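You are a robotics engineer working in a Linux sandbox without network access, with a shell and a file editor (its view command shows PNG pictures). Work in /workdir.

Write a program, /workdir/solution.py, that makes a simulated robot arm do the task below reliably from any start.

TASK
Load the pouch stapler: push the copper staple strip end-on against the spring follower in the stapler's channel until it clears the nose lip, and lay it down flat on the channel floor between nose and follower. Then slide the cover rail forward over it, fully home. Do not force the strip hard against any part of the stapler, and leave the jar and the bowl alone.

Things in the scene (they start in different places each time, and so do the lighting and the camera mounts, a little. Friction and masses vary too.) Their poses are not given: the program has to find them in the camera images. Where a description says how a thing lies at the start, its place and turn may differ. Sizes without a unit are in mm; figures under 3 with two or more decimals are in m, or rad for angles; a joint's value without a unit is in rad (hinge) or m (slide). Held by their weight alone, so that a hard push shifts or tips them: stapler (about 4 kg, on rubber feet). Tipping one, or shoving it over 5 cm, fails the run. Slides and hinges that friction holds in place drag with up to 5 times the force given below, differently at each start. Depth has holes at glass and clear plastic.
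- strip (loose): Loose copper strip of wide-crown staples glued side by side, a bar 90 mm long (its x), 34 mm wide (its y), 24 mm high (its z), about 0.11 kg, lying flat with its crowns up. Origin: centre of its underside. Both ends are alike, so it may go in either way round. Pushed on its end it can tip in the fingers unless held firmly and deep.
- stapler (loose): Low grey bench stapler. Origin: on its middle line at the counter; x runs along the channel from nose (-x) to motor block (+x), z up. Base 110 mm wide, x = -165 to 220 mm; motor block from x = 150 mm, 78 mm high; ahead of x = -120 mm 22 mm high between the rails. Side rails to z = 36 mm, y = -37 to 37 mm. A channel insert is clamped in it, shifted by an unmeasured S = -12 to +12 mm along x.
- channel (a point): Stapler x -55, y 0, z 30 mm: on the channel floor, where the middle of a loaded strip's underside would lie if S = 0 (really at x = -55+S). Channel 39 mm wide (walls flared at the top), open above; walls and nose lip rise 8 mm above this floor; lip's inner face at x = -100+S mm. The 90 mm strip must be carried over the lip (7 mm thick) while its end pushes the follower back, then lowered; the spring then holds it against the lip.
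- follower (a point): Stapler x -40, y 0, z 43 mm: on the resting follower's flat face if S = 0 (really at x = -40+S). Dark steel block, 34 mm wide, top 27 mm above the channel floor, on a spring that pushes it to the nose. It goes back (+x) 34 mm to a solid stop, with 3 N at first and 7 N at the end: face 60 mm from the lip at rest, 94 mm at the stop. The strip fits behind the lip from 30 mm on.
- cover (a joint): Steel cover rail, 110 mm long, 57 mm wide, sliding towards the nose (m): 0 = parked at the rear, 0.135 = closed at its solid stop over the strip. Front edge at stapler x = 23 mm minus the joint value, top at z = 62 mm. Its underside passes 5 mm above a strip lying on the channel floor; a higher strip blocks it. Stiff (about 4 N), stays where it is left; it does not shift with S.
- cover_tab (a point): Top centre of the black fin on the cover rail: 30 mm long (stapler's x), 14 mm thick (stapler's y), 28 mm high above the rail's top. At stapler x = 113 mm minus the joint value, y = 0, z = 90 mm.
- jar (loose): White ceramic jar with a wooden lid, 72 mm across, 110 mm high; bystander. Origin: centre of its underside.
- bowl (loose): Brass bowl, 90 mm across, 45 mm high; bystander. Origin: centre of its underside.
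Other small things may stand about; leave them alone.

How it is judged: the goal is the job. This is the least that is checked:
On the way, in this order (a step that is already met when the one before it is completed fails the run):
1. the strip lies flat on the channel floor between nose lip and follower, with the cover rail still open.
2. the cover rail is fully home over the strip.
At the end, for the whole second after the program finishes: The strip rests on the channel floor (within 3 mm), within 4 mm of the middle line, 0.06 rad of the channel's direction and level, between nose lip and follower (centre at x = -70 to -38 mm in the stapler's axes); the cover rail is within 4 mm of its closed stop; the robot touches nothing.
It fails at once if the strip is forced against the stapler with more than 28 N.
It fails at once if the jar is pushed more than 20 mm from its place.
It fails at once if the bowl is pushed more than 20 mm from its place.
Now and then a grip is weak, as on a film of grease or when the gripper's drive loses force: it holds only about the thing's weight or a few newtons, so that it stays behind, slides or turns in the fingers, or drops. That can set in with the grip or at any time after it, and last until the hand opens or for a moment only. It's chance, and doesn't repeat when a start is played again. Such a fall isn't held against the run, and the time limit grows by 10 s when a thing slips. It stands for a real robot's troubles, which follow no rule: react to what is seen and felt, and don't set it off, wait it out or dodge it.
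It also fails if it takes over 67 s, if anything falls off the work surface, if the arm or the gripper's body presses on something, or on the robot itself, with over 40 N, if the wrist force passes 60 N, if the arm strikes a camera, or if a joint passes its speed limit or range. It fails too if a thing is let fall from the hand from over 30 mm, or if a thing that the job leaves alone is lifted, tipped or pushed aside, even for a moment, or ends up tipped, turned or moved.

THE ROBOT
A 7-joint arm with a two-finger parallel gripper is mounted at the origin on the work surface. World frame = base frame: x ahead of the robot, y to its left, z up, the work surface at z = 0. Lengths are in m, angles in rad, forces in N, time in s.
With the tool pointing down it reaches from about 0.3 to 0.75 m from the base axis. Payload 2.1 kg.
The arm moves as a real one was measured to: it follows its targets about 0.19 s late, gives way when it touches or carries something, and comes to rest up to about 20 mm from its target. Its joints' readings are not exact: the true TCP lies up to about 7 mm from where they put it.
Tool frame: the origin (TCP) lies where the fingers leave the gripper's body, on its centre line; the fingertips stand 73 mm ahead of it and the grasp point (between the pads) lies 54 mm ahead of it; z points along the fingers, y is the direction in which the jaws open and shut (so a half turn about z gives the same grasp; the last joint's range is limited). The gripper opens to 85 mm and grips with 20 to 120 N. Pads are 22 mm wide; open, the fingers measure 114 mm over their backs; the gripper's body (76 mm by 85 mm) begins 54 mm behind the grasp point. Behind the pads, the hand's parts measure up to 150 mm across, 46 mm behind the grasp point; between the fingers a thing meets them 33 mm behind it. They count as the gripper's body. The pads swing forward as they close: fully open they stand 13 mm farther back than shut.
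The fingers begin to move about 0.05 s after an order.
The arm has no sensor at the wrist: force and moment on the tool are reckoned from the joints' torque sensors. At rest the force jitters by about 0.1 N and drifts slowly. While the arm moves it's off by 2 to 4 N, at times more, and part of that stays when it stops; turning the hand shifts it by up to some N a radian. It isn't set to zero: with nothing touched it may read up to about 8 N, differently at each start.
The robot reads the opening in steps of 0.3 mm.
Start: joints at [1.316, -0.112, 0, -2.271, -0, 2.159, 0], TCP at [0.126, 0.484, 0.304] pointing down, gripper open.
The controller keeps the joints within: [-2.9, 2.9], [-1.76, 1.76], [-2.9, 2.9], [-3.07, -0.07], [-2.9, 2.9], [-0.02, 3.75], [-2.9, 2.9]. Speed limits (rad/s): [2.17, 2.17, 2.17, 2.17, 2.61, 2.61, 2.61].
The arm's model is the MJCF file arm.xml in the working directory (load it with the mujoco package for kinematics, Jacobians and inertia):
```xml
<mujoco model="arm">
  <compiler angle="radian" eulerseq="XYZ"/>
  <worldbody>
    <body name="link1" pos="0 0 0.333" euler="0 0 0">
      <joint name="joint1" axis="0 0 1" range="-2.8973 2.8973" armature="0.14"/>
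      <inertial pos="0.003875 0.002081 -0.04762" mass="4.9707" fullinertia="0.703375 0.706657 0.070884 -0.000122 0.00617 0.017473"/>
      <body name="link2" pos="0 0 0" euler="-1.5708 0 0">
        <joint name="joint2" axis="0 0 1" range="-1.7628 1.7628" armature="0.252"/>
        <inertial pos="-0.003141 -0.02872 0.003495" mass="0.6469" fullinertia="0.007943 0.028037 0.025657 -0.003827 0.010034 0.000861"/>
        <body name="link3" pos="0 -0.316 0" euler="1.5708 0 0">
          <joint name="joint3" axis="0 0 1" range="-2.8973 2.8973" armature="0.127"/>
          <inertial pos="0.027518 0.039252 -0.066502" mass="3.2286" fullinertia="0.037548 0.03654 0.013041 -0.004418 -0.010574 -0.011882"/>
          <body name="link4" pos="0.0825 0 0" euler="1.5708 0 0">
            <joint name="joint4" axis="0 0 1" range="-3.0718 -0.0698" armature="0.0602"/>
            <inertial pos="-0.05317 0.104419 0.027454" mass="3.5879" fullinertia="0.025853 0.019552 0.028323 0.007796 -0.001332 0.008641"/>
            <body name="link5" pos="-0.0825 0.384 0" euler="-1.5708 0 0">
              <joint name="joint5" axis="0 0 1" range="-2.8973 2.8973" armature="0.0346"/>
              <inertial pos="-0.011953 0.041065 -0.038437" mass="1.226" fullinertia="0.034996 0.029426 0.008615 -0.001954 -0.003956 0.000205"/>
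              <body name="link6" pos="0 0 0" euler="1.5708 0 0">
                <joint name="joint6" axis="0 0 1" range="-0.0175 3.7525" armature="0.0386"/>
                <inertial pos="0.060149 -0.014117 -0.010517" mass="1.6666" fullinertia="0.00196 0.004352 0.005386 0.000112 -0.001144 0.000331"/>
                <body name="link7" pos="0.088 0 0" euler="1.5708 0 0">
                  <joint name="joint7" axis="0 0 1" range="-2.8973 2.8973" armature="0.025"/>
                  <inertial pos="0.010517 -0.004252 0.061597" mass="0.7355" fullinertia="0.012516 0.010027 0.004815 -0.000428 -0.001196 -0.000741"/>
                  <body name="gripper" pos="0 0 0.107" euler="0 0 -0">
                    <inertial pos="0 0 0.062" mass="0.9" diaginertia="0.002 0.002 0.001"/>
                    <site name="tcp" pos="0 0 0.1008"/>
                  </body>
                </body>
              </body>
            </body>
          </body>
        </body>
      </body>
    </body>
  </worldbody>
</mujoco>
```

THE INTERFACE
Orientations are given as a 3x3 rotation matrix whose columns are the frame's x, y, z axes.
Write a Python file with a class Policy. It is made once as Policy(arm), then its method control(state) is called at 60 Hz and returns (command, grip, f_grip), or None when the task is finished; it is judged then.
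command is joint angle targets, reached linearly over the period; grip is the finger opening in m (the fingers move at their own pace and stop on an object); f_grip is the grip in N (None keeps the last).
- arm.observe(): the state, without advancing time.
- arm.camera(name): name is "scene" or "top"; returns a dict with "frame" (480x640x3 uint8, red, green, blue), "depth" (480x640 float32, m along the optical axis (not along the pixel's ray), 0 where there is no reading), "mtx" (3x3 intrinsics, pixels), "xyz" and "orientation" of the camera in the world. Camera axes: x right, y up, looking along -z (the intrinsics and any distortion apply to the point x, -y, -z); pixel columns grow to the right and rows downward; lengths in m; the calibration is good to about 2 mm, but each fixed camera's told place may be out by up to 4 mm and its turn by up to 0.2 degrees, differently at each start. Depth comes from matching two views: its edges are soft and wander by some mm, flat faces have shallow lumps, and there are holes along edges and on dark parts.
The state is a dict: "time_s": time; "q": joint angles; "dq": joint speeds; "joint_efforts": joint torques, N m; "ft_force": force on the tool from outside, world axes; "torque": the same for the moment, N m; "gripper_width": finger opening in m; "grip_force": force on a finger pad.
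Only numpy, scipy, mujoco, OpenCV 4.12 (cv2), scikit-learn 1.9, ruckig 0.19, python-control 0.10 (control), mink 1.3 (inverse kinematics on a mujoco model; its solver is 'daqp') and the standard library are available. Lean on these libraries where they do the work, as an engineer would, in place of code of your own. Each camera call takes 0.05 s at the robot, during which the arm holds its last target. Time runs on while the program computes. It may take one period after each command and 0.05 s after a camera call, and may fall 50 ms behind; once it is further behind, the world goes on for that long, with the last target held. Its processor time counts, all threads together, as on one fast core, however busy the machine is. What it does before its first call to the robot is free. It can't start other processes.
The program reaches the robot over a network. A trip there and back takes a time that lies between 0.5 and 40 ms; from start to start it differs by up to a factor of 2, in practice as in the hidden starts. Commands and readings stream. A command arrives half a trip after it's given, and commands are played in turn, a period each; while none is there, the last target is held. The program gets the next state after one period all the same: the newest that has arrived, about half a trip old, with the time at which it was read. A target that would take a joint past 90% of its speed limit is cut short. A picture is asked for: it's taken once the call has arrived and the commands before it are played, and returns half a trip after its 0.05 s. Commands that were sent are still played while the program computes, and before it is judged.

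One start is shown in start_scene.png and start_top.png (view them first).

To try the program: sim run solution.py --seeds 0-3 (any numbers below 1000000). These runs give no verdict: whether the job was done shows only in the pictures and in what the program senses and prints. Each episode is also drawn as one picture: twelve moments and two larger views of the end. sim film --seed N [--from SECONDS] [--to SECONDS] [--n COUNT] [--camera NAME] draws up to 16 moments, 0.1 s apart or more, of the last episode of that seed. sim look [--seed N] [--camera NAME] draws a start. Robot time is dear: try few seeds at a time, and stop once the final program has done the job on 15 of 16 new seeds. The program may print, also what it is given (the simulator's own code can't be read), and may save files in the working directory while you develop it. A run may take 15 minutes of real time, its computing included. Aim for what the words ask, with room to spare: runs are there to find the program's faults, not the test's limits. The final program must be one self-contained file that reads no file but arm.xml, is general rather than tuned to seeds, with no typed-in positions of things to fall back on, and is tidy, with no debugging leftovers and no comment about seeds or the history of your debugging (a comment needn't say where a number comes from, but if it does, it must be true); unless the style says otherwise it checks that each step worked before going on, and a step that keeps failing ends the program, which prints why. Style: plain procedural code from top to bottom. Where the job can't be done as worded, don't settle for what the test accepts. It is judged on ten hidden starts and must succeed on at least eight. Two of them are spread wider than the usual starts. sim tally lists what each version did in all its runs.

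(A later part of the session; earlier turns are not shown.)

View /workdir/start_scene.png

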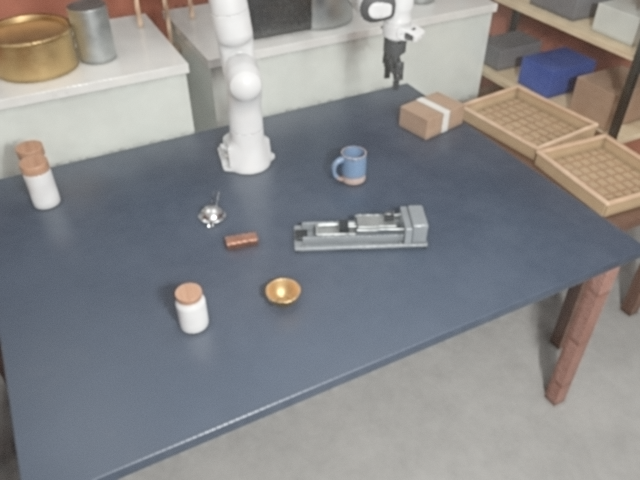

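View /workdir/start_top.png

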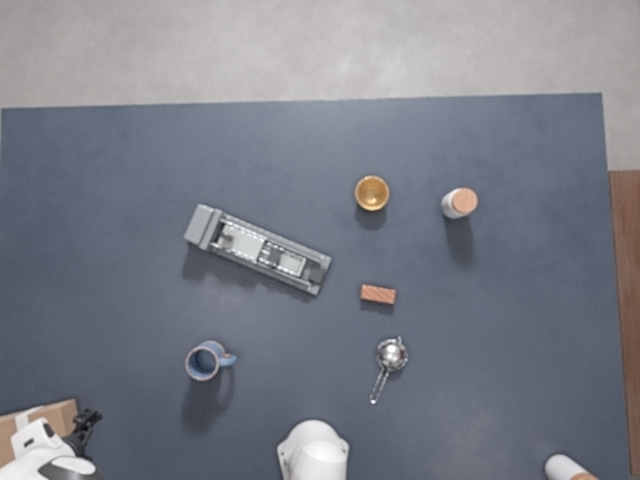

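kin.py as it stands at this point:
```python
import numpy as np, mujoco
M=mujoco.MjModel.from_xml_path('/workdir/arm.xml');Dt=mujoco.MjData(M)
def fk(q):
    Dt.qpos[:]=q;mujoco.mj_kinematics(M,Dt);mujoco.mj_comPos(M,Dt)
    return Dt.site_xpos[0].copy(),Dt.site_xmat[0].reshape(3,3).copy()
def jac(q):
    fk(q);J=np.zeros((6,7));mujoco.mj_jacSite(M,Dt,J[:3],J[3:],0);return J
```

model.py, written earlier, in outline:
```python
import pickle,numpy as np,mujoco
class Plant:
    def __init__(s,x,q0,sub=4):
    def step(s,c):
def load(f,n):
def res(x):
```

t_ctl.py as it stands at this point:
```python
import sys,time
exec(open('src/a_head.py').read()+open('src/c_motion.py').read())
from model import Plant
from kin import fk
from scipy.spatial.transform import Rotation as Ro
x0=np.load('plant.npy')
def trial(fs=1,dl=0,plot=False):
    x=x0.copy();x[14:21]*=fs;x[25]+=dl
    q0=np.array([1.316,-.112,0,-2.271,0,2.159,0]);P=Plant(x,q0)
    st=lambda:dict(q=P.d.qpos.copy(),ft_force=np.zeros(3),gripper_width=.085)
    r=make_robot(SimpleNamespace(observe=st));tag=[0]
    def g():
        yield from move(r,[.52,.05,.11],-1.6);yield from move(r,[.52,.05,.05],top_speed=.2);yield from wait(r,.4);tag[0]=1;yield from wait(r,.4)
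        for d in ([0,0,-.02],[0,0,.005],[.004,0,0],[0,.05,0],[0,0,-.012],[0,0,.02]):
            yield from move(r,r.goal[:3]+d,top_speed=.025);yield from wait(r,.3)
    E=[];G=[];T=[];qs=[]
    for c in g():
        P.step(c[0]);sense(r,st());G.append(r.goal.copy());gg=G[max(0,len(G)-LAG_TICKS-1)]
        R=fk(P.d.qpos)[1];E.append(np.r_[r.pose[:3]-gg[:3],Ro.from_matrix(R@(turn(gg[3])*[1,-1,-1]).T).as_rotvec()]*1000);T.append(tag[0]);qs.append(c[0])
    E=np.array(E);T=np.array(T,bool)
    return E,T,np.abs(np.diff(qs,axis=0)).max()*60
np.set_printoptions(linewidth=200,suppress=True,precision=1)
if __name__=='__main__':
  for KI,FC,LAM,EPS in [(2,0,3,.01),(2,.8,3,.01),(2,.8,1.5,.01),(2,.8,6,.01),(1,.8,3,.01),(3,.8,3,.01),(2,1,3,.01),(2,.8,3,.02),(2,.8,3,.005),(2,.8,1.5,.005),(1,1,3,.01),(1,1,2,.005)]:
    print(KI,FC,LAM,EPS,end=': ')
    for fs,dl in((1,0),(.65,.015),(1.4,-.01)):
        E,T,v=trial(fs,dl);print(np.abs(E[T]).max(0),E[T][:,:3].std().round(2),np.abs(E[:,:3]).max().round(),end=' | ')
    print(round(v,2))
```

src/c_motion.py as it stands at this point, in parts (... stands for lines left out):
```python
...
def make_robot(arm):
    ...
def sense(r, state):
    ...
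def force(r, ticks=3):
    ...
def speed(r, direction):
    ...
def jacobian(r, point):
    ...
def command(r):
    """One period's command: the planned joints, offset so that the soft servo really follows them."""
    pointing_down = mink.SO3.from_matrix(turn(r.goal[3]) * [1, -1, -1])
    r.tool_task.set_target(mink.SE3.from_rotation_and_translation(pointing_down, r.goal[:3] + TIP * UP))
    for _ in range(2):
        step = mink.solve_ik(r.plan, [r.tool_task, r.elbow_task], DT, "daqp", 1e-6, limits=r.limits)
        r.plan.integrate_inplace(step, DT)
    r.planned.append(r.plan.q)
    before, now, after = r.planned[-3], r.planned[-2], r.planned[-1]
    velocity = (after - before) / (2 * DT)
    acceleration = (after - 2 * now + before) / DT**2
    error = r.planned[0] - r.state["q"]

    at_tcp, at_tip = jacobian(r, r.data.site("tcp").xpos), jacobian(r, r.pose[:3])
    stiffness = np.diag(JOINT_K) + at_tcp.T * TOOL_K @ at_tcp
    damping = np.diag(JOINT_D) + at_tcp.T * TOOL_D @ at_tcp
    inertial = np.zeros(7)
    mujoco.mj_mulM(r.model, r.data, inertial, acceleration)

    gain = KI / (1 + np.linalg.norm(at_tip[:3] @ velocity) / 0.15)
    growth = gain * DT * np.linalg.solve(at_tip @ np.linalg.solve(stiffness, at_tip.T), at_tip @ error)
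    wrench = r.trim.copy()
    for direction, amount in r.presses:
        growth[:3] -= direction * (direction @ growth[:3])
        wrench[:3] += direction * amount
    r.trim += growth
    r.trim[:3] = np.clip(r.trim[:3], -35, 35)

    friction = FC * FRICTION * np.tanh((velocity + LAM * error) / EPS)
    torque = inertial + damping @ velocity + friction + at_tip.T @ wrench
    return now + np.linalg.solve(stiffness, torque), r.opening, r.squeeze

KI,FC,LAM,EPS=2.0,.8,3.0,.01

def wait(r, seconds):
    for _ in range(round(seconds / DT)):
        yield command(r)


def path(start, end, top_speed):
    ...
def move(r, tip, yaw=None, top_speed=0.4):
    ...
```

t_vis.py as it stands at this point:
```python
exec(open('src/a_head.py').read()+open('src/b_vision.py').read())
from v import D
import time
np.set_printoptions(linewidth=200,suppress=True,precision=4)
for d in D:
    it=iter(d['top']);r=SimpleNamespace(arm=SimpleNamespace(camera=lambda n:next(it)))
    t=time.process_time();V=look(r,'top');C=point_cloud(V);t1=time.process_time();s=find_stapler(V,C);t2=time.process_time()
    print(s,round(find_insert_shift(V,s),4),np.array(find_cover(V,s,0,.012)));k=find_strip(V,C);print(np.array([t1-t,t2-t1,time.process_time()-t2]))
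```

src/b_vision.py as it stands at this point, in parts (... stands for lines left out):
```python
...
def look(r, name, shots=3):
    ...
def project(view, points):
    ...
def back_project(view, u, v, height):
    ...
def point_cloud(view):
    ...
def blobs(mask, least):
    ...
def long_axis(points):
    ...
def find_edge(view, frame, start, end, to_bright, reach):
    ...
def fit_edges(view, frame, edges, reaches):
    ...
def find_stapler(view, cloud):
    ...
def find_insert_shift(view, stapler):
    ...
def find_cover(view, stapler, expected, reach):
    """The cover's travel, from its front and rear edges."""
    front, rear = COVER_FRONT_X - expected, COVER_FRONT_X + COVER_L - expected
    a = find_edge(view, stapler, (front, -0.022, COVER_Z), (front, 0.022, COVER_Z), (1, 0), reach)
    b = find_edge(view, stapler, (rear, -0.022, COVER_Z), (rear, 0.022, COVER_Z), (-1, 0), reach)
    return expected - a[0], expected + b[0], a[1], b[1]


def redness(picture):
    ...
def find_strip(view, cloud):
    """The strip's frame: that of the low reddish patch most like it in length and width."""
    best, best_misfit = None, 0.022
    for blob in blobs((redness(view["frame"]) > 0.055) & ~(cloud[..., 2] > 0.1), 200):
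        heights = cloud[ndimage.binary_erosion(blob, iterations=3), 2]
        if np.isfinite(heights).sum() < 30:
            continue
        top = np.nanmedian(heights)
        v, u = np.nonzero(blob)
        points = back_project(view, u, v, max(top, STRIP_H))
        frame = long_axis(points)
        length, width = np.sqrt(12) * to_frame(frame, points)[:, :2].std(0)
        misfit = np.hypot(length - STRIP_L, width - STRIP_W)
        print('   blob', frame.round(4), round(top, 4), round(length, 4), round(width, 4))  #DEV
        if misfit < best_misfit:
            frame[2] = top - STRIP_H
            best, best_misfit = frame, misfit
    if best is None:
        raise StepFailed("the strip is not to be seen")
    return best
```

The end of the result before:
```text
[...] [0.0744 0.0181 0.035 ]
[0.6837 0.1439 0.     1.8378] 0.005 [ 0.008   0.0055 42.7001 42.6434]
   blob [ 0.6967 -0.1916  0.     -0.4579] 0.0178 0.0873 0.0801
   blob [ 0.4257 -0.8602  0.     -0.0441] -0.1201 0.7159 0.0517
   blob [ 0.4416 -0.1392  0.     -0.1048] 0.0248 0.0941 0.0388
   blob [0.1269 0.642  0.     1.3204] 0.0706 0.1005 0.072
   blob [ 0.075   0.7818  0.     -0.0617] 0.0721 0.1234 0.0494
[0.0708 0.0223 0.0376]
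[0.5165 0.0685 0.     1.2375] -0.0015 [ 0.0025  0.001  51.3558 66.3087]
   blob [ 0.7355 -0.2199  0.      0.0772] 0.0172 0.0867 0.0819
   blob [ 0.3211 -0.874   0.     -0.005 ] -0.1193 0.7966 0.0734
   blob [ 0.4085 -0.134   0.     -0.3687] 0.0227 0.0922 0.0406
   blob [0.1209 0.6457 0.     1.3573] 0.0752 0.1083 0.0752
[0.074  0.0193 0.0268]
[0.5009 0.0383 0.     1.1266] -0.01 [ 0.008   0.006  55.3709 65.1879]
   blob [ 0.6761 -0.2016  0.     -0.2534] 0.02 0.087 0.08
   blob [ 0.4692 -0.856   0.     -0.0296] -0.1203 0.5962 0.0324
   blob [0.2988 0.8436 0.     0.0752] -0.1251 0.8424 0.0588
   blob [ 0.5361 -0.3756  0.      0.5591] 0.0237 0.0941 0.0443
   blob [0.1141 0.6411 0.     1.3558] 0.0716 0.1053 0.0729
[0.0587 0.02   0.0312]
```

```bash
cd /workdir; python - <<'E'
import re
s=open('src/c_motion.py').read()
s=s.replace("KI,FC,LAM,EPS=2.0,.8,3.0,.01\n","").replace("gain = KI /","gain = 1.6 /").replace("FC * FRICTION * np.tanh((velocity + LAM * error) / EPS)","0.85 * FRICTION * np.tanh((velocity + 4.0 * error) / 0.01)")
s+='''def settle(r, tolerance=0.001, patience=0.8):
    """Wait until the hand has caught up with its goal."""
    yield from wait(r, LAG_TICKS * DT)
    for _ in range(round(patience / DT)):
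        if np.linalg.norm(r.pose[:3] - r.goal[:3]) < tolerance:
            return
        yield command(r)


def travel(r, terrain, tip, yaw):
    """Go to a pose over whatever stands in the way of the fingers, a held strip and the hand."""
    start, span = r.goal[:2], tip[:2] - r.goal[:2]
    along = np.clip((terrain[:, :2] - start) @ span / max(span @ span, 1e-9), 0, 1)
    distance = np.linalg.norm(terrain[:, :2] - start - along[:, None] * span, axis=1)
    height = max(np.max(terrain[distance < 0.065, 2], initial=0) + 0.030,
                 np.max(terrain[distance < 0.090, 2], initial=0) - 0.030)
    if r.goal[2] < height:
        yield from move(r, np.r_[start, height])
    yield from move(r, np.r_[tip[:2], max(height, tip[2])], yaw)
    yield from move(r, tip, top_speed=0.2)


def hand_yaw(tip, yaw, near):
    """Of the two like grasps along `yaw`, the one nearer `near` that the last joint can reach."""
    options = yaw + np.pi * np.arange(-3, 4)
    options = options[np.abs(np.arctan2(tip[1], tip[0]) - options) < 2.6]
    return options[np.abs(options - near).argmin()]


def creep(r, direction, distance, pace, limit, zero):
    """Advance slowly until the resistance passes `limit`; True if it did. The hand stays where it got to."""
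    for i in range(round(distance / (pace * DT)) + LAG_TICKS + 5):
        r.goal = r.goal + np.r_[direction, 0] * min(pace * DT * min(1, (i + 1) / 6), distance)
        distance -= min(pace * DT * min(1, (i + 1) / 6), distance)
        yield command(r)
        if (zero - force(r)) @ direction > limit:
            stay(r, direction)
            return True
    return False


def stay(r, direction):
    """Give up whatever way is left to go along a direction."""
    r.goal = r.goal + np.r_[direction, 0] * (direction @ (r.pose[:3] - r.goal[:3]))


def touch_down(r, distance, pace=0.022):
    """Lower the hand until it meets something; True if it did."""
    yield from settle(r, 0.002)
    return (yield from creep(r, -UP, distance, pace, 5.0, force(r, 10)))


def set_fingers(r, opening, squeeze=GENTLE):
    """Order an opening and wait until the fingers have stopped."""
    r.opening, r.squeeze = opening, squeeze
    widths = deque(maxlen=6)
    yield from wait(r, 0.1)
    for _ in range(round(1.5 / DT)):
        widths.append(r.state["gripper_width"])
        if len(widths) == widths.maxlen and np.ptp(widths) < 0.0004:
            return
        yield command(r)


'''
open('src/c_motion.py','w').write(s)
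s=open('src/b_vision.py').read()
s=s.replace("max(top, STRIP_H))","max(top, STRIP_H) - STRIP_H / 2)").replace("        print('   blob', frame.round(4), round(top, 4), round(length, 4), round(width, 4))  #DEV\n","")
s=s.replace("return expected - a[0], expected + b[0], a[1], b[1]","return expected + (b[0] - a[0]) / 2")
open('src/b_vision.py','w').write(s)
E
cat > src/d_job.py <<'E'
# ---------------------------------------------------------------- the job

def short_of_tip(opening):
    """How far the fingertips stand back from the tip point; the pads swing on links as they close."""
    return 0.0572 - np.sqrt(0.0575**2 - (opening / 2 - 0.0057)**2)


def feel_stapler(r, w):
    """Correct the stapler's frame sideways and in height, to where the arm's own readings put it."""
    felt = w.seen.copy()
    across = turn(felt[3])[:, 1]
    r.opening = 0.064
    beside = to_world(felt, [FOLLOWER_X + w.shift + 0.012, 0, 0.046 - short_of_tip(0.040)])
    yield from travel(r, w.terrain, beside, w.yaw)
    yield from settle(r)
    still = command(r)[0]
    for _ in range(15):
        yield still, r.opening, r.squeeze
    zero = force(r, 5)
    note(r, 'probe')  #DEV
    while abs((force(r) - zero) @ across) < 2.5 and r.state["gripper_width"] > FOLLOWER_W + 0.0004:
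        r.opening -= 0.028 * DT
        if r.opening < FOLLOWER_W - 0.008:
            raise StepFailed("the fingers do not close on the follower")
        yield still, r.opening, r.squeeze
    side = np.sign((force(r) - zero) @ across)
    offset = to_frame(felt, r.pose[:3])[1] + side * max(r.state["gripper_width"] - FOLLOWER_W, 0) / 2
    felt[:3] += offset * across
    note(r, 'side', offset, r.state["gripper_width"], force(r) - zero)  #DEV

    r.opening = 0.064
    yield from move(r, beside + offset * across)
    yield from set_fingers(r, 0.064)
    if not (yield from touch_down(r, 0.025)):
        raise StepFailed("the fingers do not find the rails")
    felt[2] = r.pose[2] + short_of_tip(r.state["gripper_width"]) - RAIL_Z
    note(r, 'rails', felt[2])  #DEV
    return felt


def holding(r, width):
    return abs(r.state["gripper_width"] - width) < 0.004


def pick_strip(r, w, strip):
    strip = strip + w.felt - w.seen
    strip[2] = w.felt[2]
    r.opening = 0.058
    tip = to_world(strip, [0, 0, 0.034])
    yield from travel(r, w.terrain, tip, hand_yaw(tip, strip[3], w.yaw))
    if not (yield from touch_down(r, 0.05, 0.03)):
        raise StepFailed("no table")
    table = r.pose[2] + short_of_tip(r.state["gripper_width"])
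    note(r, 'table', table)  #DEV
    yield from move(r, np.r_[tip[:2], table + GRIP_HEIGHT - short_of_tip(STRIP_W)])
    yield from settle(r)
    yield from set_fingers(r, 0.0, FIRM)
    note(r, 'gripped', r.state["gripper_width"], r.state["grip_force"], r.pose[2] - table)  #DEV
    if not holding(r, STRIP_W):
        raise StepFailed("the fingers missed the strip")


def load_strip(r, w):
    along = turn(w.felt[3])[:, 0]
    on_lip = LIP_Z + GRIP_HEIGHT - short_of_tip(STRIP_W)
    start = FOLLOWER_X + w.shift - 0.018 - STRIP_L / 2
    yield from travel(r, w.terrain, to_world(w.felt, [start, 0, on_lip + 0.022]), w.yaw)
    if not holding(r, STRIP_W):
        raise StepFailed("the strip was lost on the way")
    yield from touch_down(r, 0.03)
    lip = to_frame(w.felt, r.pose[:3])[2]
    note(r, 'lip', lip - on_lip, snap=1)  #DEV
    yield from move(r, to_world(w.felt, [start, 0, lip + 0.004]))
    yield from settle(r)
    zero = force(r, 8)
    free = r.trim.copy()
    stop = FOLLOWER_STOP_X + w.shift - STRIP_L / 2
    found = yield from creep(r, along, 0.034, 0.03, 12.0, zero)
    note(r, 'mid', snap=1)  #DEV
    found = found or (yield from creep(r, along, 0.036, 0.016, 12.0, zero))
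    note(r, 'stop', found, to_frame(w.felt, r.pose[:3]) - [stop, 0, lip], force(r) - zero, snap=1)  #DEV
    if not found:
        raise StepFailed("no stop")
    r.trim = free
    r.presses = [(along, 9.0)]
    yield from wait(r, 0.2)
    yield from creep(r, -UP, 0.024, 0.014, 11.0, zero)
    note(r, 'floor', to_frame(w.felt, r.pose[:3]) - [stop, 0, lip], force(r) - zero, snap=1)  #DEV
    r.trim = free
    r.presses = [(along, 3.0)]
    r.opening = 0.050
    yield from wait(r, 0.15)
    r.presses = []
    yield from set_fingers(r, 0.050)
    above = to_world(w.felt, [to_frame(w.felt, r.pose[:3])[0] - 0.004, 0, FLOOR_Z + STRIP_H + 0.008])
    yield from move(r, above)
    yield from set_fingers(r, 0.008)
    yield from creep(r, -UP, 0.016, 0.02, 8.0, force(r, 8))
    note(r, 'seat', to_frame(w.felt, r.pose[:3])[2] - FLOOR_Z - STRIP_H)  #DEV


def stand_back(r, w):
    """Hover over the parked cover's tab, where the top camera sees past the arm, and look."""
    r.presses = []
    yield from travel(r, w.terrain, to_world(w.felt, [TAB_X, 0, TAB_Z + 0.03]), w.yaw)
    yield from settle(r, 0.003)
    return look(r, "top", 2)


def close_cover(r, w, travelled):
    back = -turn(w.felt[3])[:, 0]
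    r.opening = 0.040
    yield from travel(r, w.terrain, to_world(w.felt, [TAB_X - travelled, 0, COVER_Z + 0.007]), w.yaw)
    yield from settle(r, 0.0015)
    zero = force(r, 8)
    free = r.trim.copy()
    yield from set_fingers(r, 0.0, FIRM)
    note(r, 'tab', r.state["gripper_width"], force(r) - zero)  #DEV
    x0 = r.pose[:3] @ back
    left = COVER_TRAVEL - travelled
    yield from creep(r, back, left - 0.015, 0.06, 27.0, zero)
    drag = (zero - force(r, 12)) @ back
    note(r, 'drag', drag, r.pose[:3] @ back - x0 - left)  #DEV
    found = yield from creep(r, back, 0.04, 0.016, min(drag + 7, 29), zero)
    note(r, 'home', found, r.pose[:3] @ back - x0 - left, force(r) - zero)  #DEV
    r.trim = free
    yield from wait(r, 0.25)
    yield from set_fingers(r, 0.040)


def job(r):
    view = look(r, "top")
    cloud = point_cloud(view)
    w = SimpleNamespace(seen=find_stapler(view, cloud))
    w.shift = find_insert_shift(view, w.seen)
    w.yaw = hand_yaw(w.seen, w.seen[3], w.seen[3] - np.pi)
    cloud[..., 2] = cv2.medianBlur(np.nan_to_num(cloud[..., 2]).astype(np.float32), 3)
    w.terrain = cloud[(cloud[..., 2] > 0.012) & (cloud[..., 2] < 0.15) & np.isfinite(cloud[..., 0])][::2]
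    strip = find_strip(view, cloud)
    cover = find_cover(view, w.seen, 0.005, 0.012)
    note(r, 'seen', w.seen, w.shift, strip, cover, snap=1, w=w)  #DEV
    w.felt = yield from feel_stapler(r, w)
    yield from pick_strip(r, w, strip)
    yield from load_strip(r, w)
    view = yield from stand_back(r, w)
    strip = find_strip(view, point_cloud(view))
    note(r, 'loaded', to_frame(w.seen, strip[:3]) - [w.shift - .055, 0, FLOOR_Z], np.sin(strip[3] - w.seen[3]), snap=1)  #DEV
    yield from close_cover(r, w, cover)
    view = yield from stand_back(r, w)
    note(r, 'cover', find_cover(view, w.seen, COVER_TRAVEL, 0.02), find_stapler(view, point_cloud(view)) - w.seen if 0 else 0, snap=1)  #DEV


class Policy:
    def __init__(self, arm):
        self.robot = make_robot(arm)
        self.steps = job(self.robot)

    def control(self, state):
        sense(self.robot, state)
        try:
            return next(self.steps, None)
        except StepFailed as reason:
            print(f"Giving up: {reason}")
            return None
E
cat > src/e_dev.py <<'E'

import pickle as _pk, os as _os, traceback as _tb, time as _time
np.set_printoptions(linewidth=200,suppress=True,precision=4)
_LOG=dict(rows=[],notes=[],snaps={})
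def note(r,name,*a,snap=0,w=None):
    t=r.state['time_s'];print('%5.1f'%t,name,*[np.round(x,4) if isinstance(x,(float,np.ndarray)) else x for x in a])
    _LOG['notes'].append((t,name,a))
    if w:_LOG['w']=w
_look=look
def look(r,name,shots=3):
    v=_look(r,name,shots);_LOG['snaps']['%05.1f'%r.state['time_s']+name]=v;return v
_P=Policy
class Policy(_P):
    def control(self,state):
        r=self.robot
        try:c=_P.control(self,state)
        except Exception:
            _tb.print_exc();print(_tb.format_exc());c=None
        if c is None or state['time_s']>66 and len(_LOG['rows'])%60==0:
            _pk.dump(_LOG,open('/workdir/logs/%.4f.pkl'%_LOG['w'].seen[0],'wb'))
            if c is None:print('log %.4f'%_LOG['w'].seen[0])
        if c is not None:_LOG['rows'].append((state,np.array(c[0]),c[1],r.goal.copy(),r.pose.copy(),r.trim.copy()))
        return c
E
cat > build.sh <<'E'
cd /workdir; cat src/[a-d]_*.py | grep -v '#DEV' > solution.py; cat src/[a-e]_*.py > dev.py
E
cat > pl.py <<'E'
import sys,glob,os,pickle,numpy as np
import matplotlib; matplotlib.use('Agg'); import matplotlib.pyplot as plt
exec(open('src/a_head.py').read())
from kin import fk
from scipy.spatial.transform import Rotation as Ro
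f=max(glob.glob('logs/'+(sys.argv[3] if len(sys.argv)>3 else '')+'*'),key=os.path.getmtime);L=pickle.load(open(f,'rb'));R=L['rows'];w=L['w']
t=np.array([x[0]['time_s'] for x in R]);t0,t1=(float(sys.argv[1]),float(sys.argv[2])) if len(sys.argv)>2 else (0,99)
fr=getattr(w,'felt',w.seen);G=np.array([x[3] for x in R]);G=np.r_[G[:1].repeat(7,0),G[:-7]];P=np.array([x[4] for x in R])
g=to_frame(fr,G[:,:3])*1e3;p=to_frame(fr,P[:,:3])*1e3;F=np.array([x[0]['ft_force'] for x in R])@turn(fr[3])
ro=np.array([Ro.from_matrix(fk(x[0]['q'])[1]@(turn(y[3])*[1,-1,-1]).T).as_rotvec() for x,y in zip(R,G)])@turn(fr[3])*1e3
k=(t>=t0)&(t<=t1);f,a=plt.subplots(6,1,figsize=(16,12),sharex=True)
a[0].plot(t[k],p[k].clip(-130,130));a[1].plot(t[k],(p-g)[k].clip(-8,8));a[2].plot(t[k],ro[k].clip(-30,30));a[3].plot(t[k],F[k])
a[4].plot(t[k],np.array([[x[0]['gripper_width']*1e3,x[2]*1e3,x[0]['grip_force']] for x in R])[k]);a[5].plot(t[k],(np.array([x[5][:3] for x in R])@turn(fr[3]))[k])
for x,n in zip(a,'pos err rot force grip trim'.split()):
    x.grid();x.set_ylabel(n)
    for tt,nm,_ in L['notes']:
        if t0<=tt<=t1:x.axvline(tt,c='k',lw=.4)
for tt,nm,_ in L['notes']:
    if t0<=tt<=t1:a[0].text(tt,a[0].get_ylim()[1],nm)
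plt.tight_layout();plt.savefig('z.png',dpi=100)
E
mkdir -p logs; sh build.sh; sim run dev.py --seeds 0; python pl.py
```

View /workdir/z.png

```text
seed 0: ran (35.99 s, 0.11 s of it while the program computed)
  peaks (forces smoothed over 0.04 s; joint_speed as a share of its limit): {'wrist_N': 19.56, 'joint_speed': 0.56}
  printed:
      0.0 seen [0.5845 0.0785 0.     1.1141] 0.0065 [ 0.3569 -0.3222  0.0013  1.4828] 0.007
      5.0 probe
      6.1 side -0.0006 0.0342 [ 1.9299 -0.3291 -2.6534]
      7.2 rails 0.0028
     11.5 table 0.0016
     13.2 gripped 0.0312 110.9967 0.0111
     17.1 lip -0.0005
     19.5 mid
     21.4 stop True [ 0.0016 -0.      0.0037] [ -5.8133 -10.5324   4.2246]
     23.3 floor [ 0.0012 -0.0006 -0.0077] [-6.5081 -7.211  11.1256]
     25.5 seat -0.0002
     27.2 loaded [0.0017 0.0003 0.0006] 0.0078
     28.6 tab 0.0117 [-1.7867 -0.7713  2.4263]
     30.7 drag 12.3922 -0.0192
     32.4 home True 0.001 [ 9.9288 16.8164 -3.706 ]
     34.6 cover 0.135 0
    log 0.5845
seed 0 drawn, picture: /workdir/pics/film_16_0.png
1 run
```

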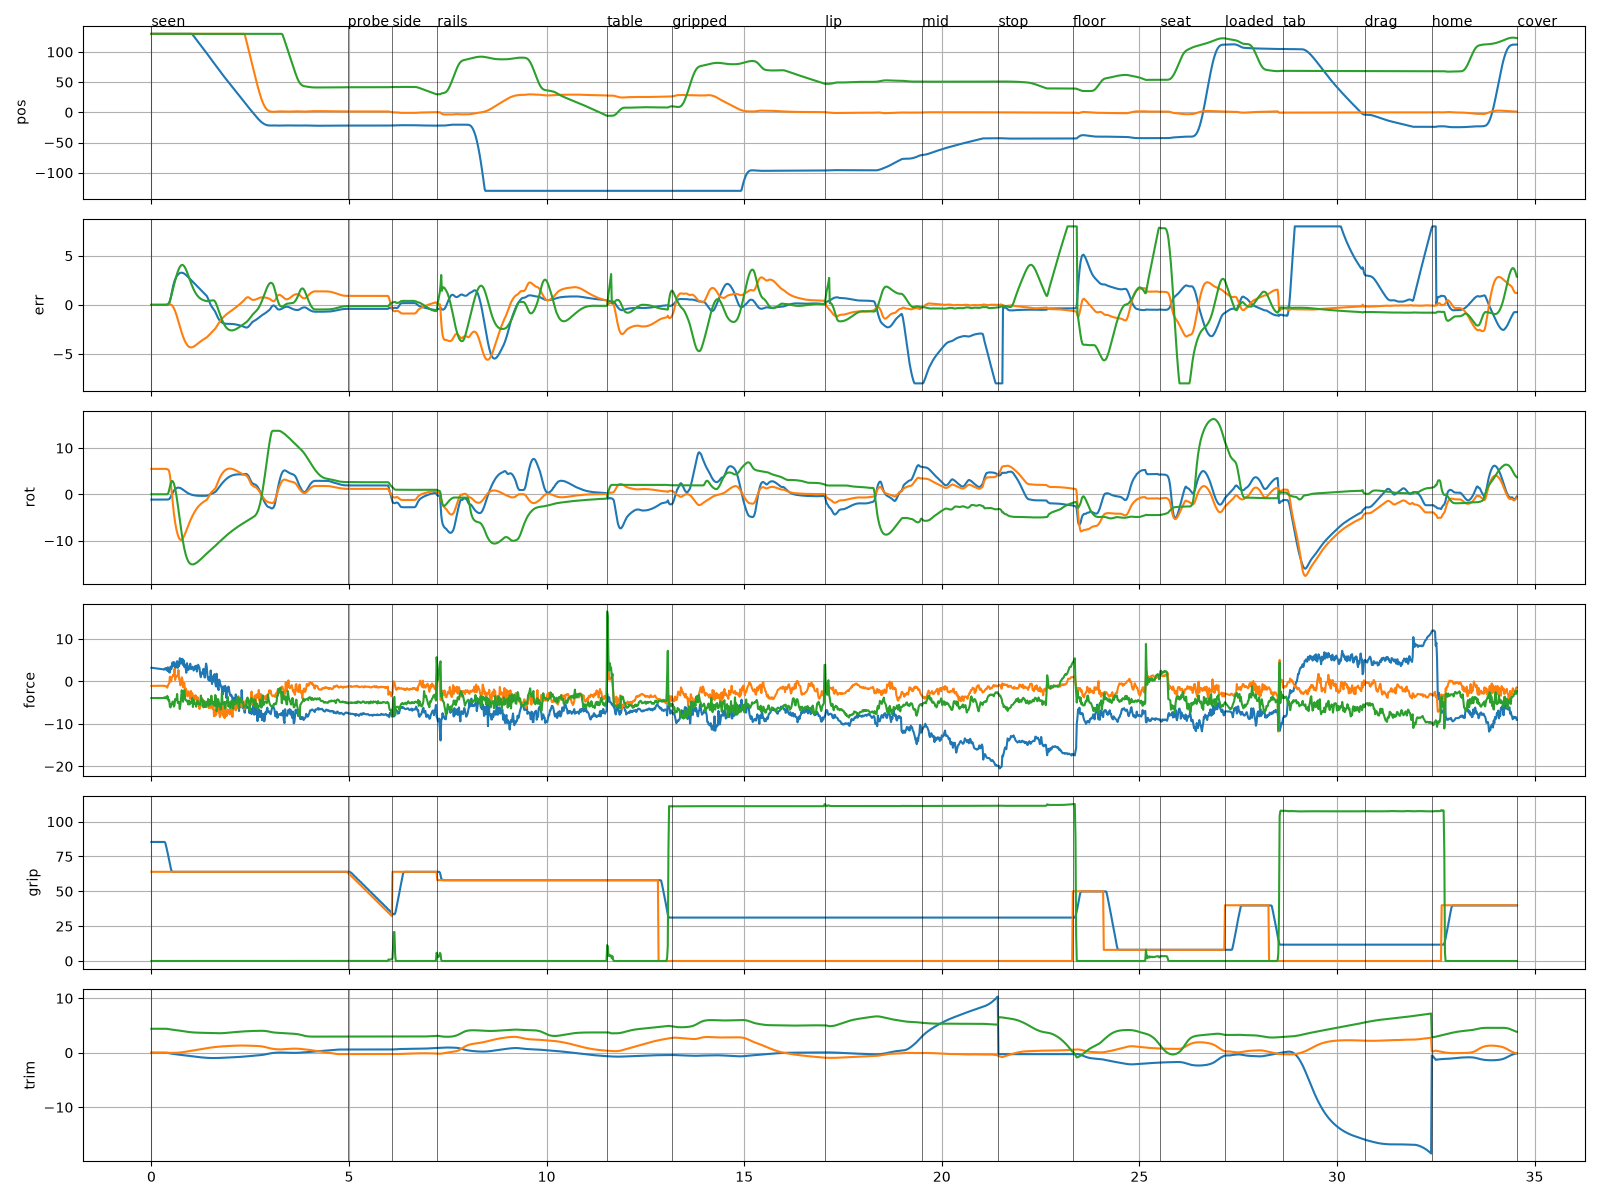

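View /workdir/pics/film_16_0.png

```bash
cd /workdir; sim run dev.py --seeds 1-5
```

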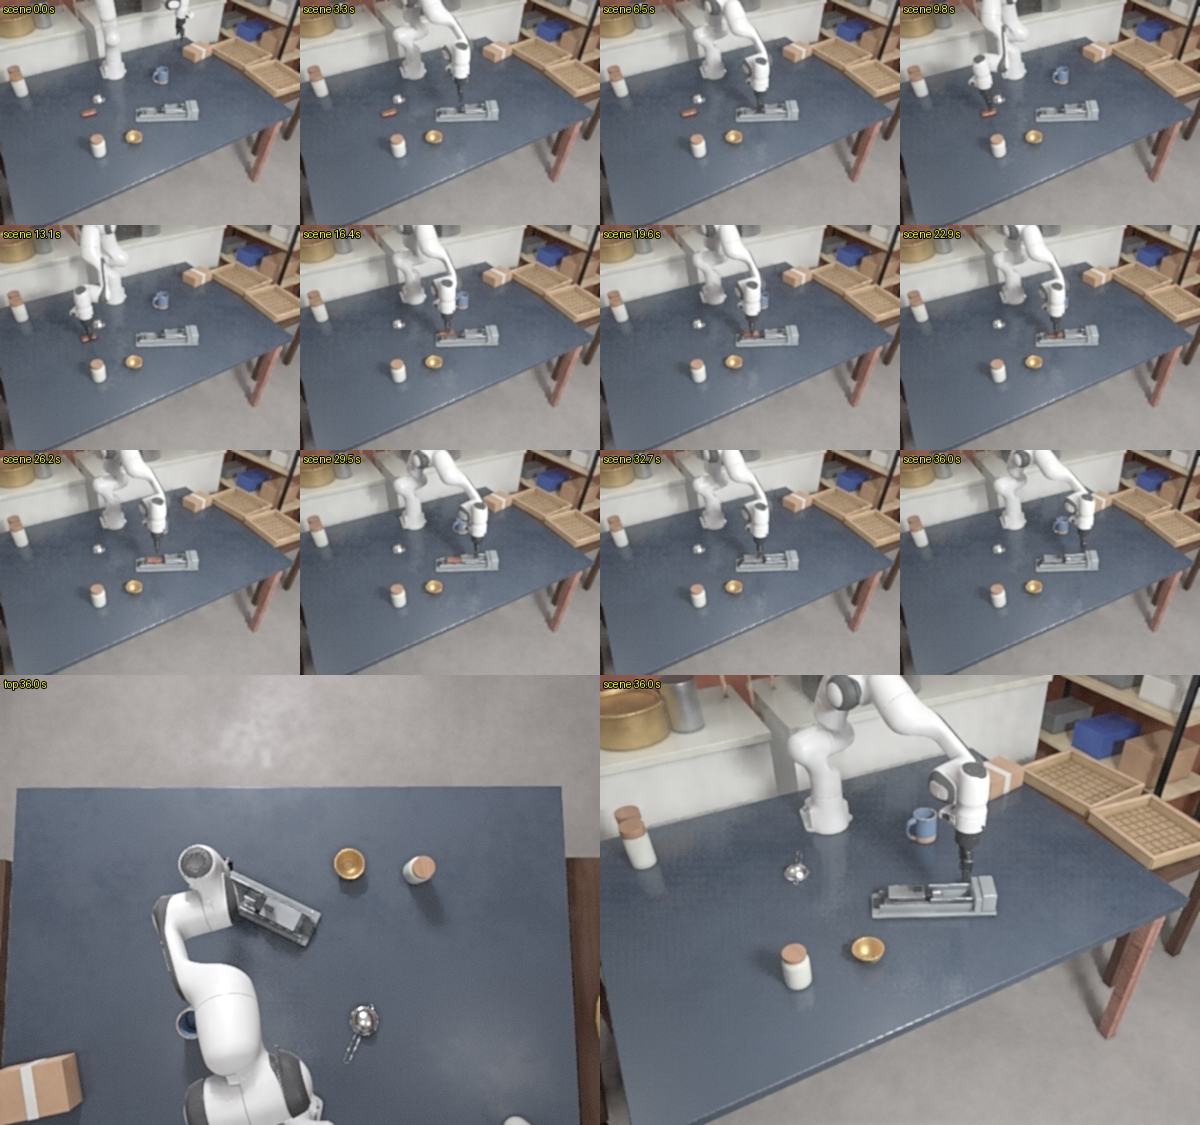

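```text
seed 1: ran (36.1 s, 0.07 s of it while the program computed)
  peaks (forces smoothed over 0.04 s; joint_speed as a share of its limit): {'wrist_N': 19.76, 'joint_speed': 0.45}
  printed:
      0.0 seen [0.648  0.2421 0.     2.0037] -0.006 [ 0.5441 -0.3157 -0.0009 -0.8962] 0.0032
      3.9 probe
      5.0 side -0.0031 0.0345 [ 3.0867 -0.4601  0.9139]
      6.6 rails 0.0035
     11.2 table 0.0024
     12.8 gripped 0.0312 110.7527 0.0117
     16.6 lip 0.0001
     19.1 mid
     20.7 stop True [ 0.0004 -0.0005  0.0048] [  6.0692 -10.877    1.6837]
     22.6 floor [-0.0017 -0.0003 -0.0083] [-0.6846 -7.0992 11.1113]
     24.9 seat -0.0001
     26.5 loaded [ 0.0029 -0.0033 -0.0005] 0.0083
     28.6 tab 0.0114 [-3.3112 -1.208   0.8605]
     30.8 drag 13.2445 -0.0185
     32.6 home True 0.002 [-12.1289  16.9198   5.1635]
     34.7 cover 0.1355 0
    log 0.6480
seed 2: ran (35.33 s, 0.07 s of it while the program computed)
  peaks (forces smoothed over 0.04 s; joint_speed as a share of its limit): {'wrist_N': 18.6, 'joint_speed': 0.83}
  printed:
      0.0 seen [0.5909 0.0096 0.     1.1867] 0.0015 [ 0.4014 -0.3124 -0.0016 -0.4495] 0.0058
      5.0 probe
      6.1 side 0.0015 0.0352 [-3.0308  0.2527  3.2307]
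      7.3 rails 0.0027
     11.6 table 0.0018
     13.3 gripped 0.0312 110.9149 0.0112
     16.9 lip 0.0
     19.4 mid
     21.2 stop True [-0.0026 -0.0002  0.0037] [ -5.2998 -10.9889   2.5718]
     23.1 floor [-0.003  -0.0005 -0.0079] [-6.7389 -8.0845 11.2175]
     24.9 seat -0.0001
     26.6 loaded [ 0.0002 -0.0004 -0.0003] 0.0212
     28.0 tab 0.0117 [-2.3532  1.2652  1.8328]
     30.1 drag 11.8626 -0.0191
     31.8 home True 0.0013 [ 7.3231 17.7658 -3.3685]
     33.9 cover 0.1352 0
    log 0.5909
seed 3: ran (36.19 s, 0.06 s of it while the program computed)
  peaks (forces smoothed over 0.04 s; joint_speed as a share of its limit): {'wrist_N': 20.27, 'joint_speed': 0.82}
  printed:
      0.0 seen [0.5008 0.1086 0.     1.6541] -0.0105 [ 0.4136 -0.2109  0.0001  0.022 ] 0.0025
      4.4 probe
      5.4 side -0.0019 0.0379 [ 3.2387 -0.4163 -2.1829]
      6.6 rails 0.0023
     11.0 table 0.0017
     12.6 gripped 0.0312 110.8624 0.0115
     17.0 lip -0.0012
     19.5 mid
     21.7 stop True [ 0.0061 -0.0011  0.0041] [  1.7275 -11.9896   0.999 ]
     23.6 floor [ 0.0054 -0.0021 -0.0076] [-2.185  -5.8298 11.2799]
     25.5 seat -0.0001
     27.2 loaded [ 0.0029 -0.0014 -0.0019] -0.0498
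     28.8 tab 0.0117 [-3.8892  1.334   1.4315]
     30.9 drag 13.222 -0.0165
     32.6 home True 0.0007 [-3.7741 20.0674 -1.3795]
     34.8 cover 0.1365 0
    log 0.5008
seed 4: ran (34.48 s, 0.13 s of it while the program computed)
  peaks (forces smoothed over 0.04 s; joint_speed as a share of its limit): {'wrist_N': 19.73, 'joint_speed': 0.43}
  printed:
      0.0 seen [0.4767 0.0754 0.     1.1728] 0.001 [ 0.5293 -0.1938  0.0012  1.2975] 0.0035
      5.0 probe
      6.0 side -0.0046 0.0379 [ 2.8594 -0.6396 -4.8869]
      7.3 rails 0.0022
     11.1 table 0.0023
     12.8 gripped 0.0312 110.7731 0.0111
     16.1 lip 0.0
     18.2 mid
     20.2 stop True [0.0027 0.0005 0.0035] [ -6.6891 -10.4852   2.4998]
     21.9 floor [ 0.0023 -0.0002 -0.0078] [-6.8724 -5.4042 11.2433]
     23.8 seat -0.0001
     25.6 loaded [0.0013 0.0017 0.0001] 0.0118
     27.1 tab 0.0117 [-2.5591 -1.2023  1.5919]
     29.2 drag 13.5253 -0.0173
     30.8 home True 0.0018 [ 9.4881 18.3973 -9.5459]
     33.0 cover 0.136 0
    log 0.4767
seed 5: ran (34.95 s, 0.07 s of it while the program computed)
  peaks (forces smoothed over 0.04 s; joint_speed as a share of its limit): {'wrist_N': 20.34, 'joint_speed': 0.41}
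  printed:
      0.0 seen [0.4524 0.1524 0.     1.3702] -0.0115 [ 0.4658 -0.3679 -0.0015 -0.0481] 0.002
      4.5 probe
      5.5 side -0.003 0.0402 [ 2.7468 -0.235  -3.0684]
      6.7 rails 0.0021
     11.2 table 0.0025
     12.8 gripped 0.0312 110.7781 0.0113
     16.8 lip -0.0
     18.8 mid
     20.7 stop True [ 0.0029 -0.      0.0038] [ -0.0626 -12.5023   2.2643]
     22.4 floor [ 0.0028 -0.0003 -0.0078] [-3.1551 -6.5412 11.1669]
     24.3 seat -0.0001
     26.1 loaded [0.003  0.0017 0.0006] 0.0029
     27.6 tab 0.0117 [-2.4572  0.0266  1.8761]
     29.8 drag 11.4392 -0.0177
     31.3 home True 0.0002 [ 4.3137 18.0243 -5.6924]
     33.5 cover 0.138 0
    log 0.4524
seed 1 drawn, picture: /workdir/pics/film_21_1.png
seed 2 drawn, picture: /workdir/pics/film_21_2.png
seed 3 drawn, picture: /workdir/pics/film_21_3.png
seed 4 drawn, picture: /workdir/pics/film_21_4.png
seed 5 drawn, picture: /workdir/pics/film_21_5.png
5 run
```

```bash
cd /workdir; python pl.py 16 26 0.5008; cat > sn.py <<'E'
import sys,glob,pickle
exec(open('src/a_head.py').read()+open('src/b_vision.py').read())
rows=[]
for n in sys.argv[1:]:
    L=pickle.load(open('logs/%s.pkl'%n,'rb'));w=L['w'];row=[]
    for k,V in L['snaps'].items():
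        if 'top' not in k:continue
        y,x=np.mgrid[80:-80:-.5,-200:60:.5]/1000
        uv=project(V,to_world(w.seen,np.stack([x,y,0*x+.05],-1))).astype(np.float32)
        im=cv2.remap(V['frame'],uv,None,cv2.INTER_CUBIC)[...,::-1].clip(0,255).astype(np.uint8).copy();cv2.putText(im,n+' '+k,(5,15),0,.5,(0,255,255));row.append(im)
    rows+=row
rows+=[rows[0]*0]*(-len(rows)%3)
cv2.imwrite('z2.png',np.vstack([np.hstack(rows[i:i+3]) for i in range(0,len(rows),3)]))
E
python sn.py 0.5008 0.6480 0.4524
```

View /workdir/z.png

View /workdir/z2.png

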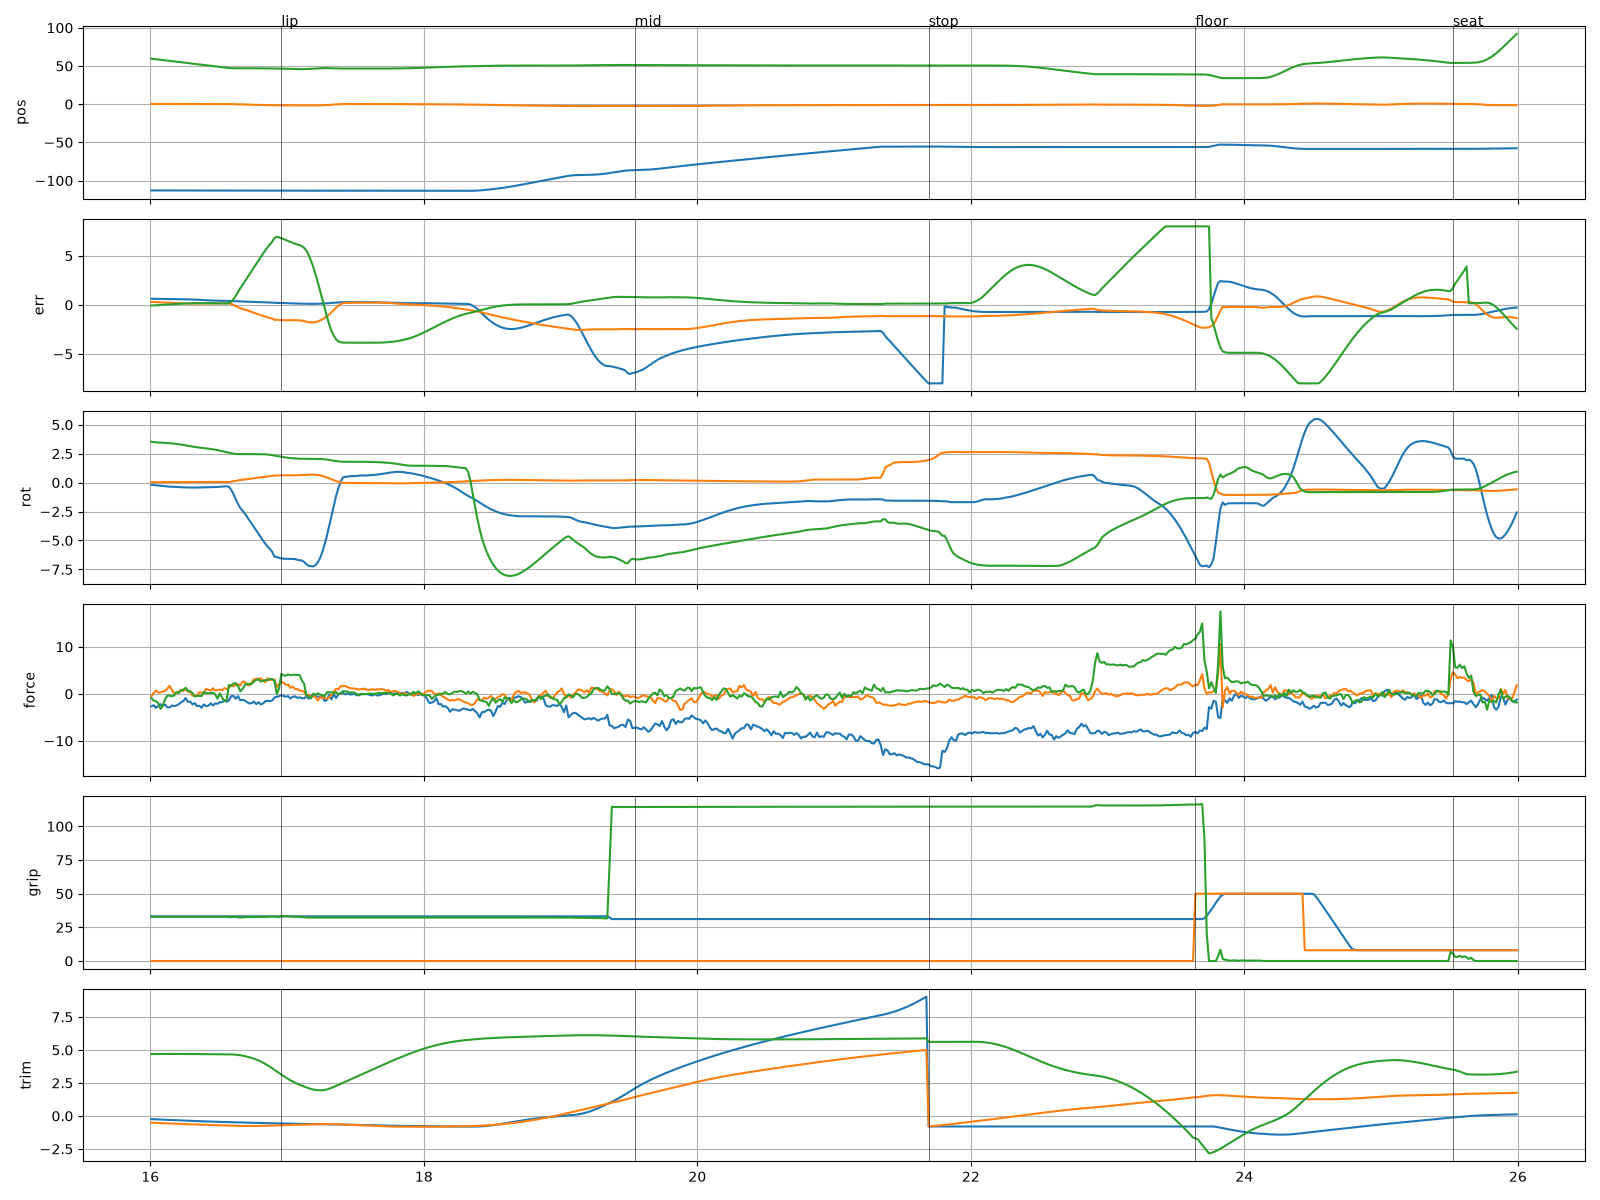

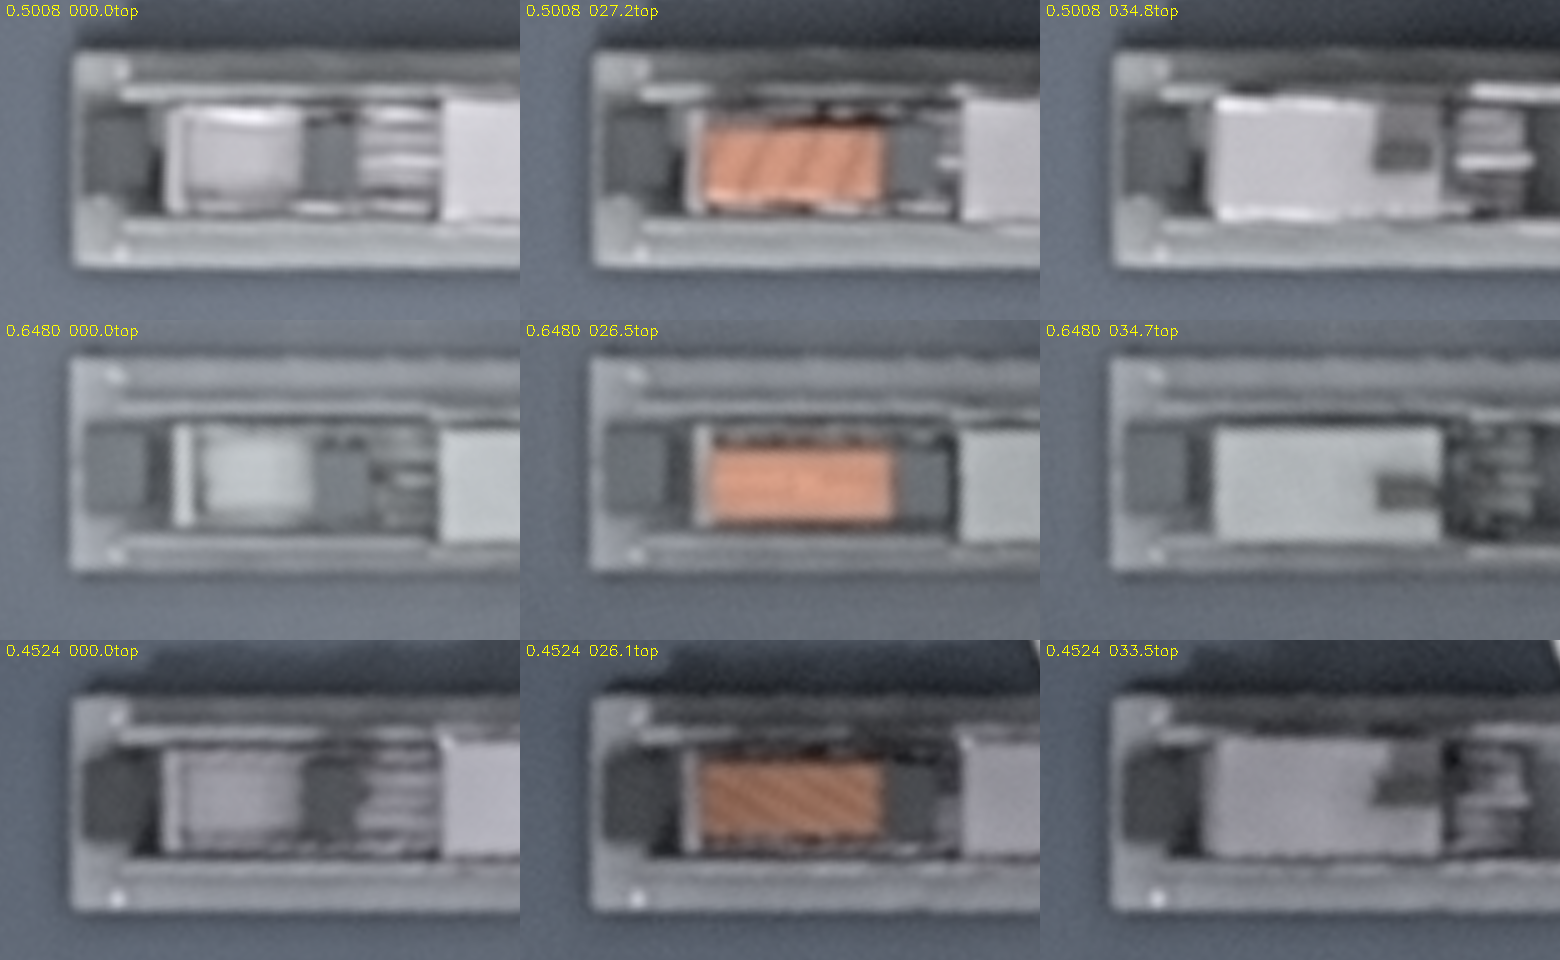

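```bash
cd /workdir; cat > g.py <<'E'
import pickle,glob,numpy as np
for f in sorted(glob.glob('logs/*')):
    L=pickle.load(open(f,'rb'));R=L['rows'];o=[];last=-99
    for x in R:
        s=x[0]
        if x[2]==0 and abs(s['grip_force'])>0 and abs(s['grip_force']-last)>6:o.append('%.2f:%.0f/%.1f'%(s['time_s'],s['grip_force'],s['gripper_width']*1e3));last=s['grip_force']
    print(f,*o)
E
python g.py; cat > refit.py <<'E'
import model,pickle,glob,numpy as np,sys
from model import Plant
from scipy.optimize import least_squares
from multiprocessing import Pool
np.set_printoptions(linewidth=200,suppress=True,precision=3)
x0=np.load('plant.npy')
def segs(f):
    L=pickle.load(open(f,'rb'));R=L['rows'];N={n[1]:n[0] for n in L['notes']};t=np.array([x[0]['time_s'] for x in R])
    q=np.array([x[0]['q'] for x in R]);c=np.array([x[1] for x in R]);out=[]
    for a,b in((.9,N['probe']),(N['rails']+.5,N['table']-.1),(N['seat']+.5,N['loaded']-.1)):
        i,j=np.searchsorted(t,[a,b]);out.append((q[i:j],c[i:j],c[i-14:i],R[i][0]['dq']))
    return out
def res(x,S):
    r=[]
    for q,c,h,v in S:
        P=Plant(x,q[0]);P.c=list(h);P.d.qvel[:]=v
        r.append((np.array([P.step(k) for k in c])[:-1]-q[1:])[::2]*[2,2,2,2,1,1,1])
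    return np.concatenate(r).ravel()
I=[14,15,16,17,18,19,20,25,26]
def fit(f):
    S=segs(f)
    def g(z):
        x=x0.copy();x[I]*=z;return res(x,S)
    o=least_squares(g,np.ones(9),diff_step=.02,bounds=(0,[4]*7+[2,4]),max_nfev=12)
    return f,o.x*x0[I],g(np.ones(9)).std()*1e3,o.fun.std()*1e3
print(x0[I])
for o in Pool(4).map(fit,sorted(glob.glob('logs/*'))):print(*o)
E
OMP_NUM_THREADS=1 python refit.py
```

```text
logs/0.4524.pkl 12.63:0/41.2 12.68:12/33.5 12.70:79/31.8 12.72:111/31.2 27.51:6/15.4 27.52:31/13.1 27.54:104/11.7
logs/0.4767.pkl 12.68:12/33.5 12.69:79/31.8 12.71:111/31.2 26.95:6/15.4 26.97:31/13.1 26.98:104/11.7
logs/0.5008.pkl 12.46:0/38.5 12.49:12/33.5 12.51:79/31.8 12.53:111/31.2 12.76:52/32.8 12.78:45/32.8 12.81:36/33.2 19.36:72/32.2 19.38:115/31.2 28.65:1/18.1 28.68:31/13.1 28.70:103/11.7
logs/0.5845.pkl 13.05:2/36.2 13.07:11/33.5 13.08:80/31.8 13.10:111/31.2 28.50:1/18.1 28.53:33/13.4 28.55:104/11.7
logs/0.5909.pkl 13.15:0/36.2 13.17:12/33.5 13.18:79/31.8 13.20:111/31.2 27.92:6/15.4 27.93:32/13.4 27.95:104/11.7
logs/0.6480.pkl 12.65:1/45.9 12.73:14/33.5 12.75:80/31.8 12.77:111/31.2 28.48:4/18.1 28.52:29/13.1 28.53:95/11.7 28.55:108/11.4
[0.683 0.776 0.478 1.131 1.089 1.362 0.347 0.079 4.418]
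logs/0.4524.pkl [0.743 0.856 0.587 1.005 1.395 1.319 0.457 0.074 4.173] 4.757423488934079 4.004126198304486
logs/0.4767.pkl [0.61  0.806 0.559 0.95  1.365 1.344 0.403 0.075 4.192] 5.252609310907714 4.388539367930295
logs/0.5008.pkl [0.599 0.904 0.267 0.979 3.424 1.34  0.397 0.076 4.686] 4.991235268008964 4.424693074303238
logs/0.5845.pkl [0.345 0.967 0.525 0.993 4.356 1.425 0.36  0.079 4.864] 5.602787893452486 5.004284056509436
logs/0.5909.pkl [0.379 0.967 0.595 1.033 4.296 1.373 0.367 0.077 4.67 ] 5.264544269416931 4.55932926673533
logs/0.6480.pkl [0.11  1.309 0.431 1.059 4.356 1.39  0.34  0.083 5.377] 7.999057374387688 5.783166476869591
```

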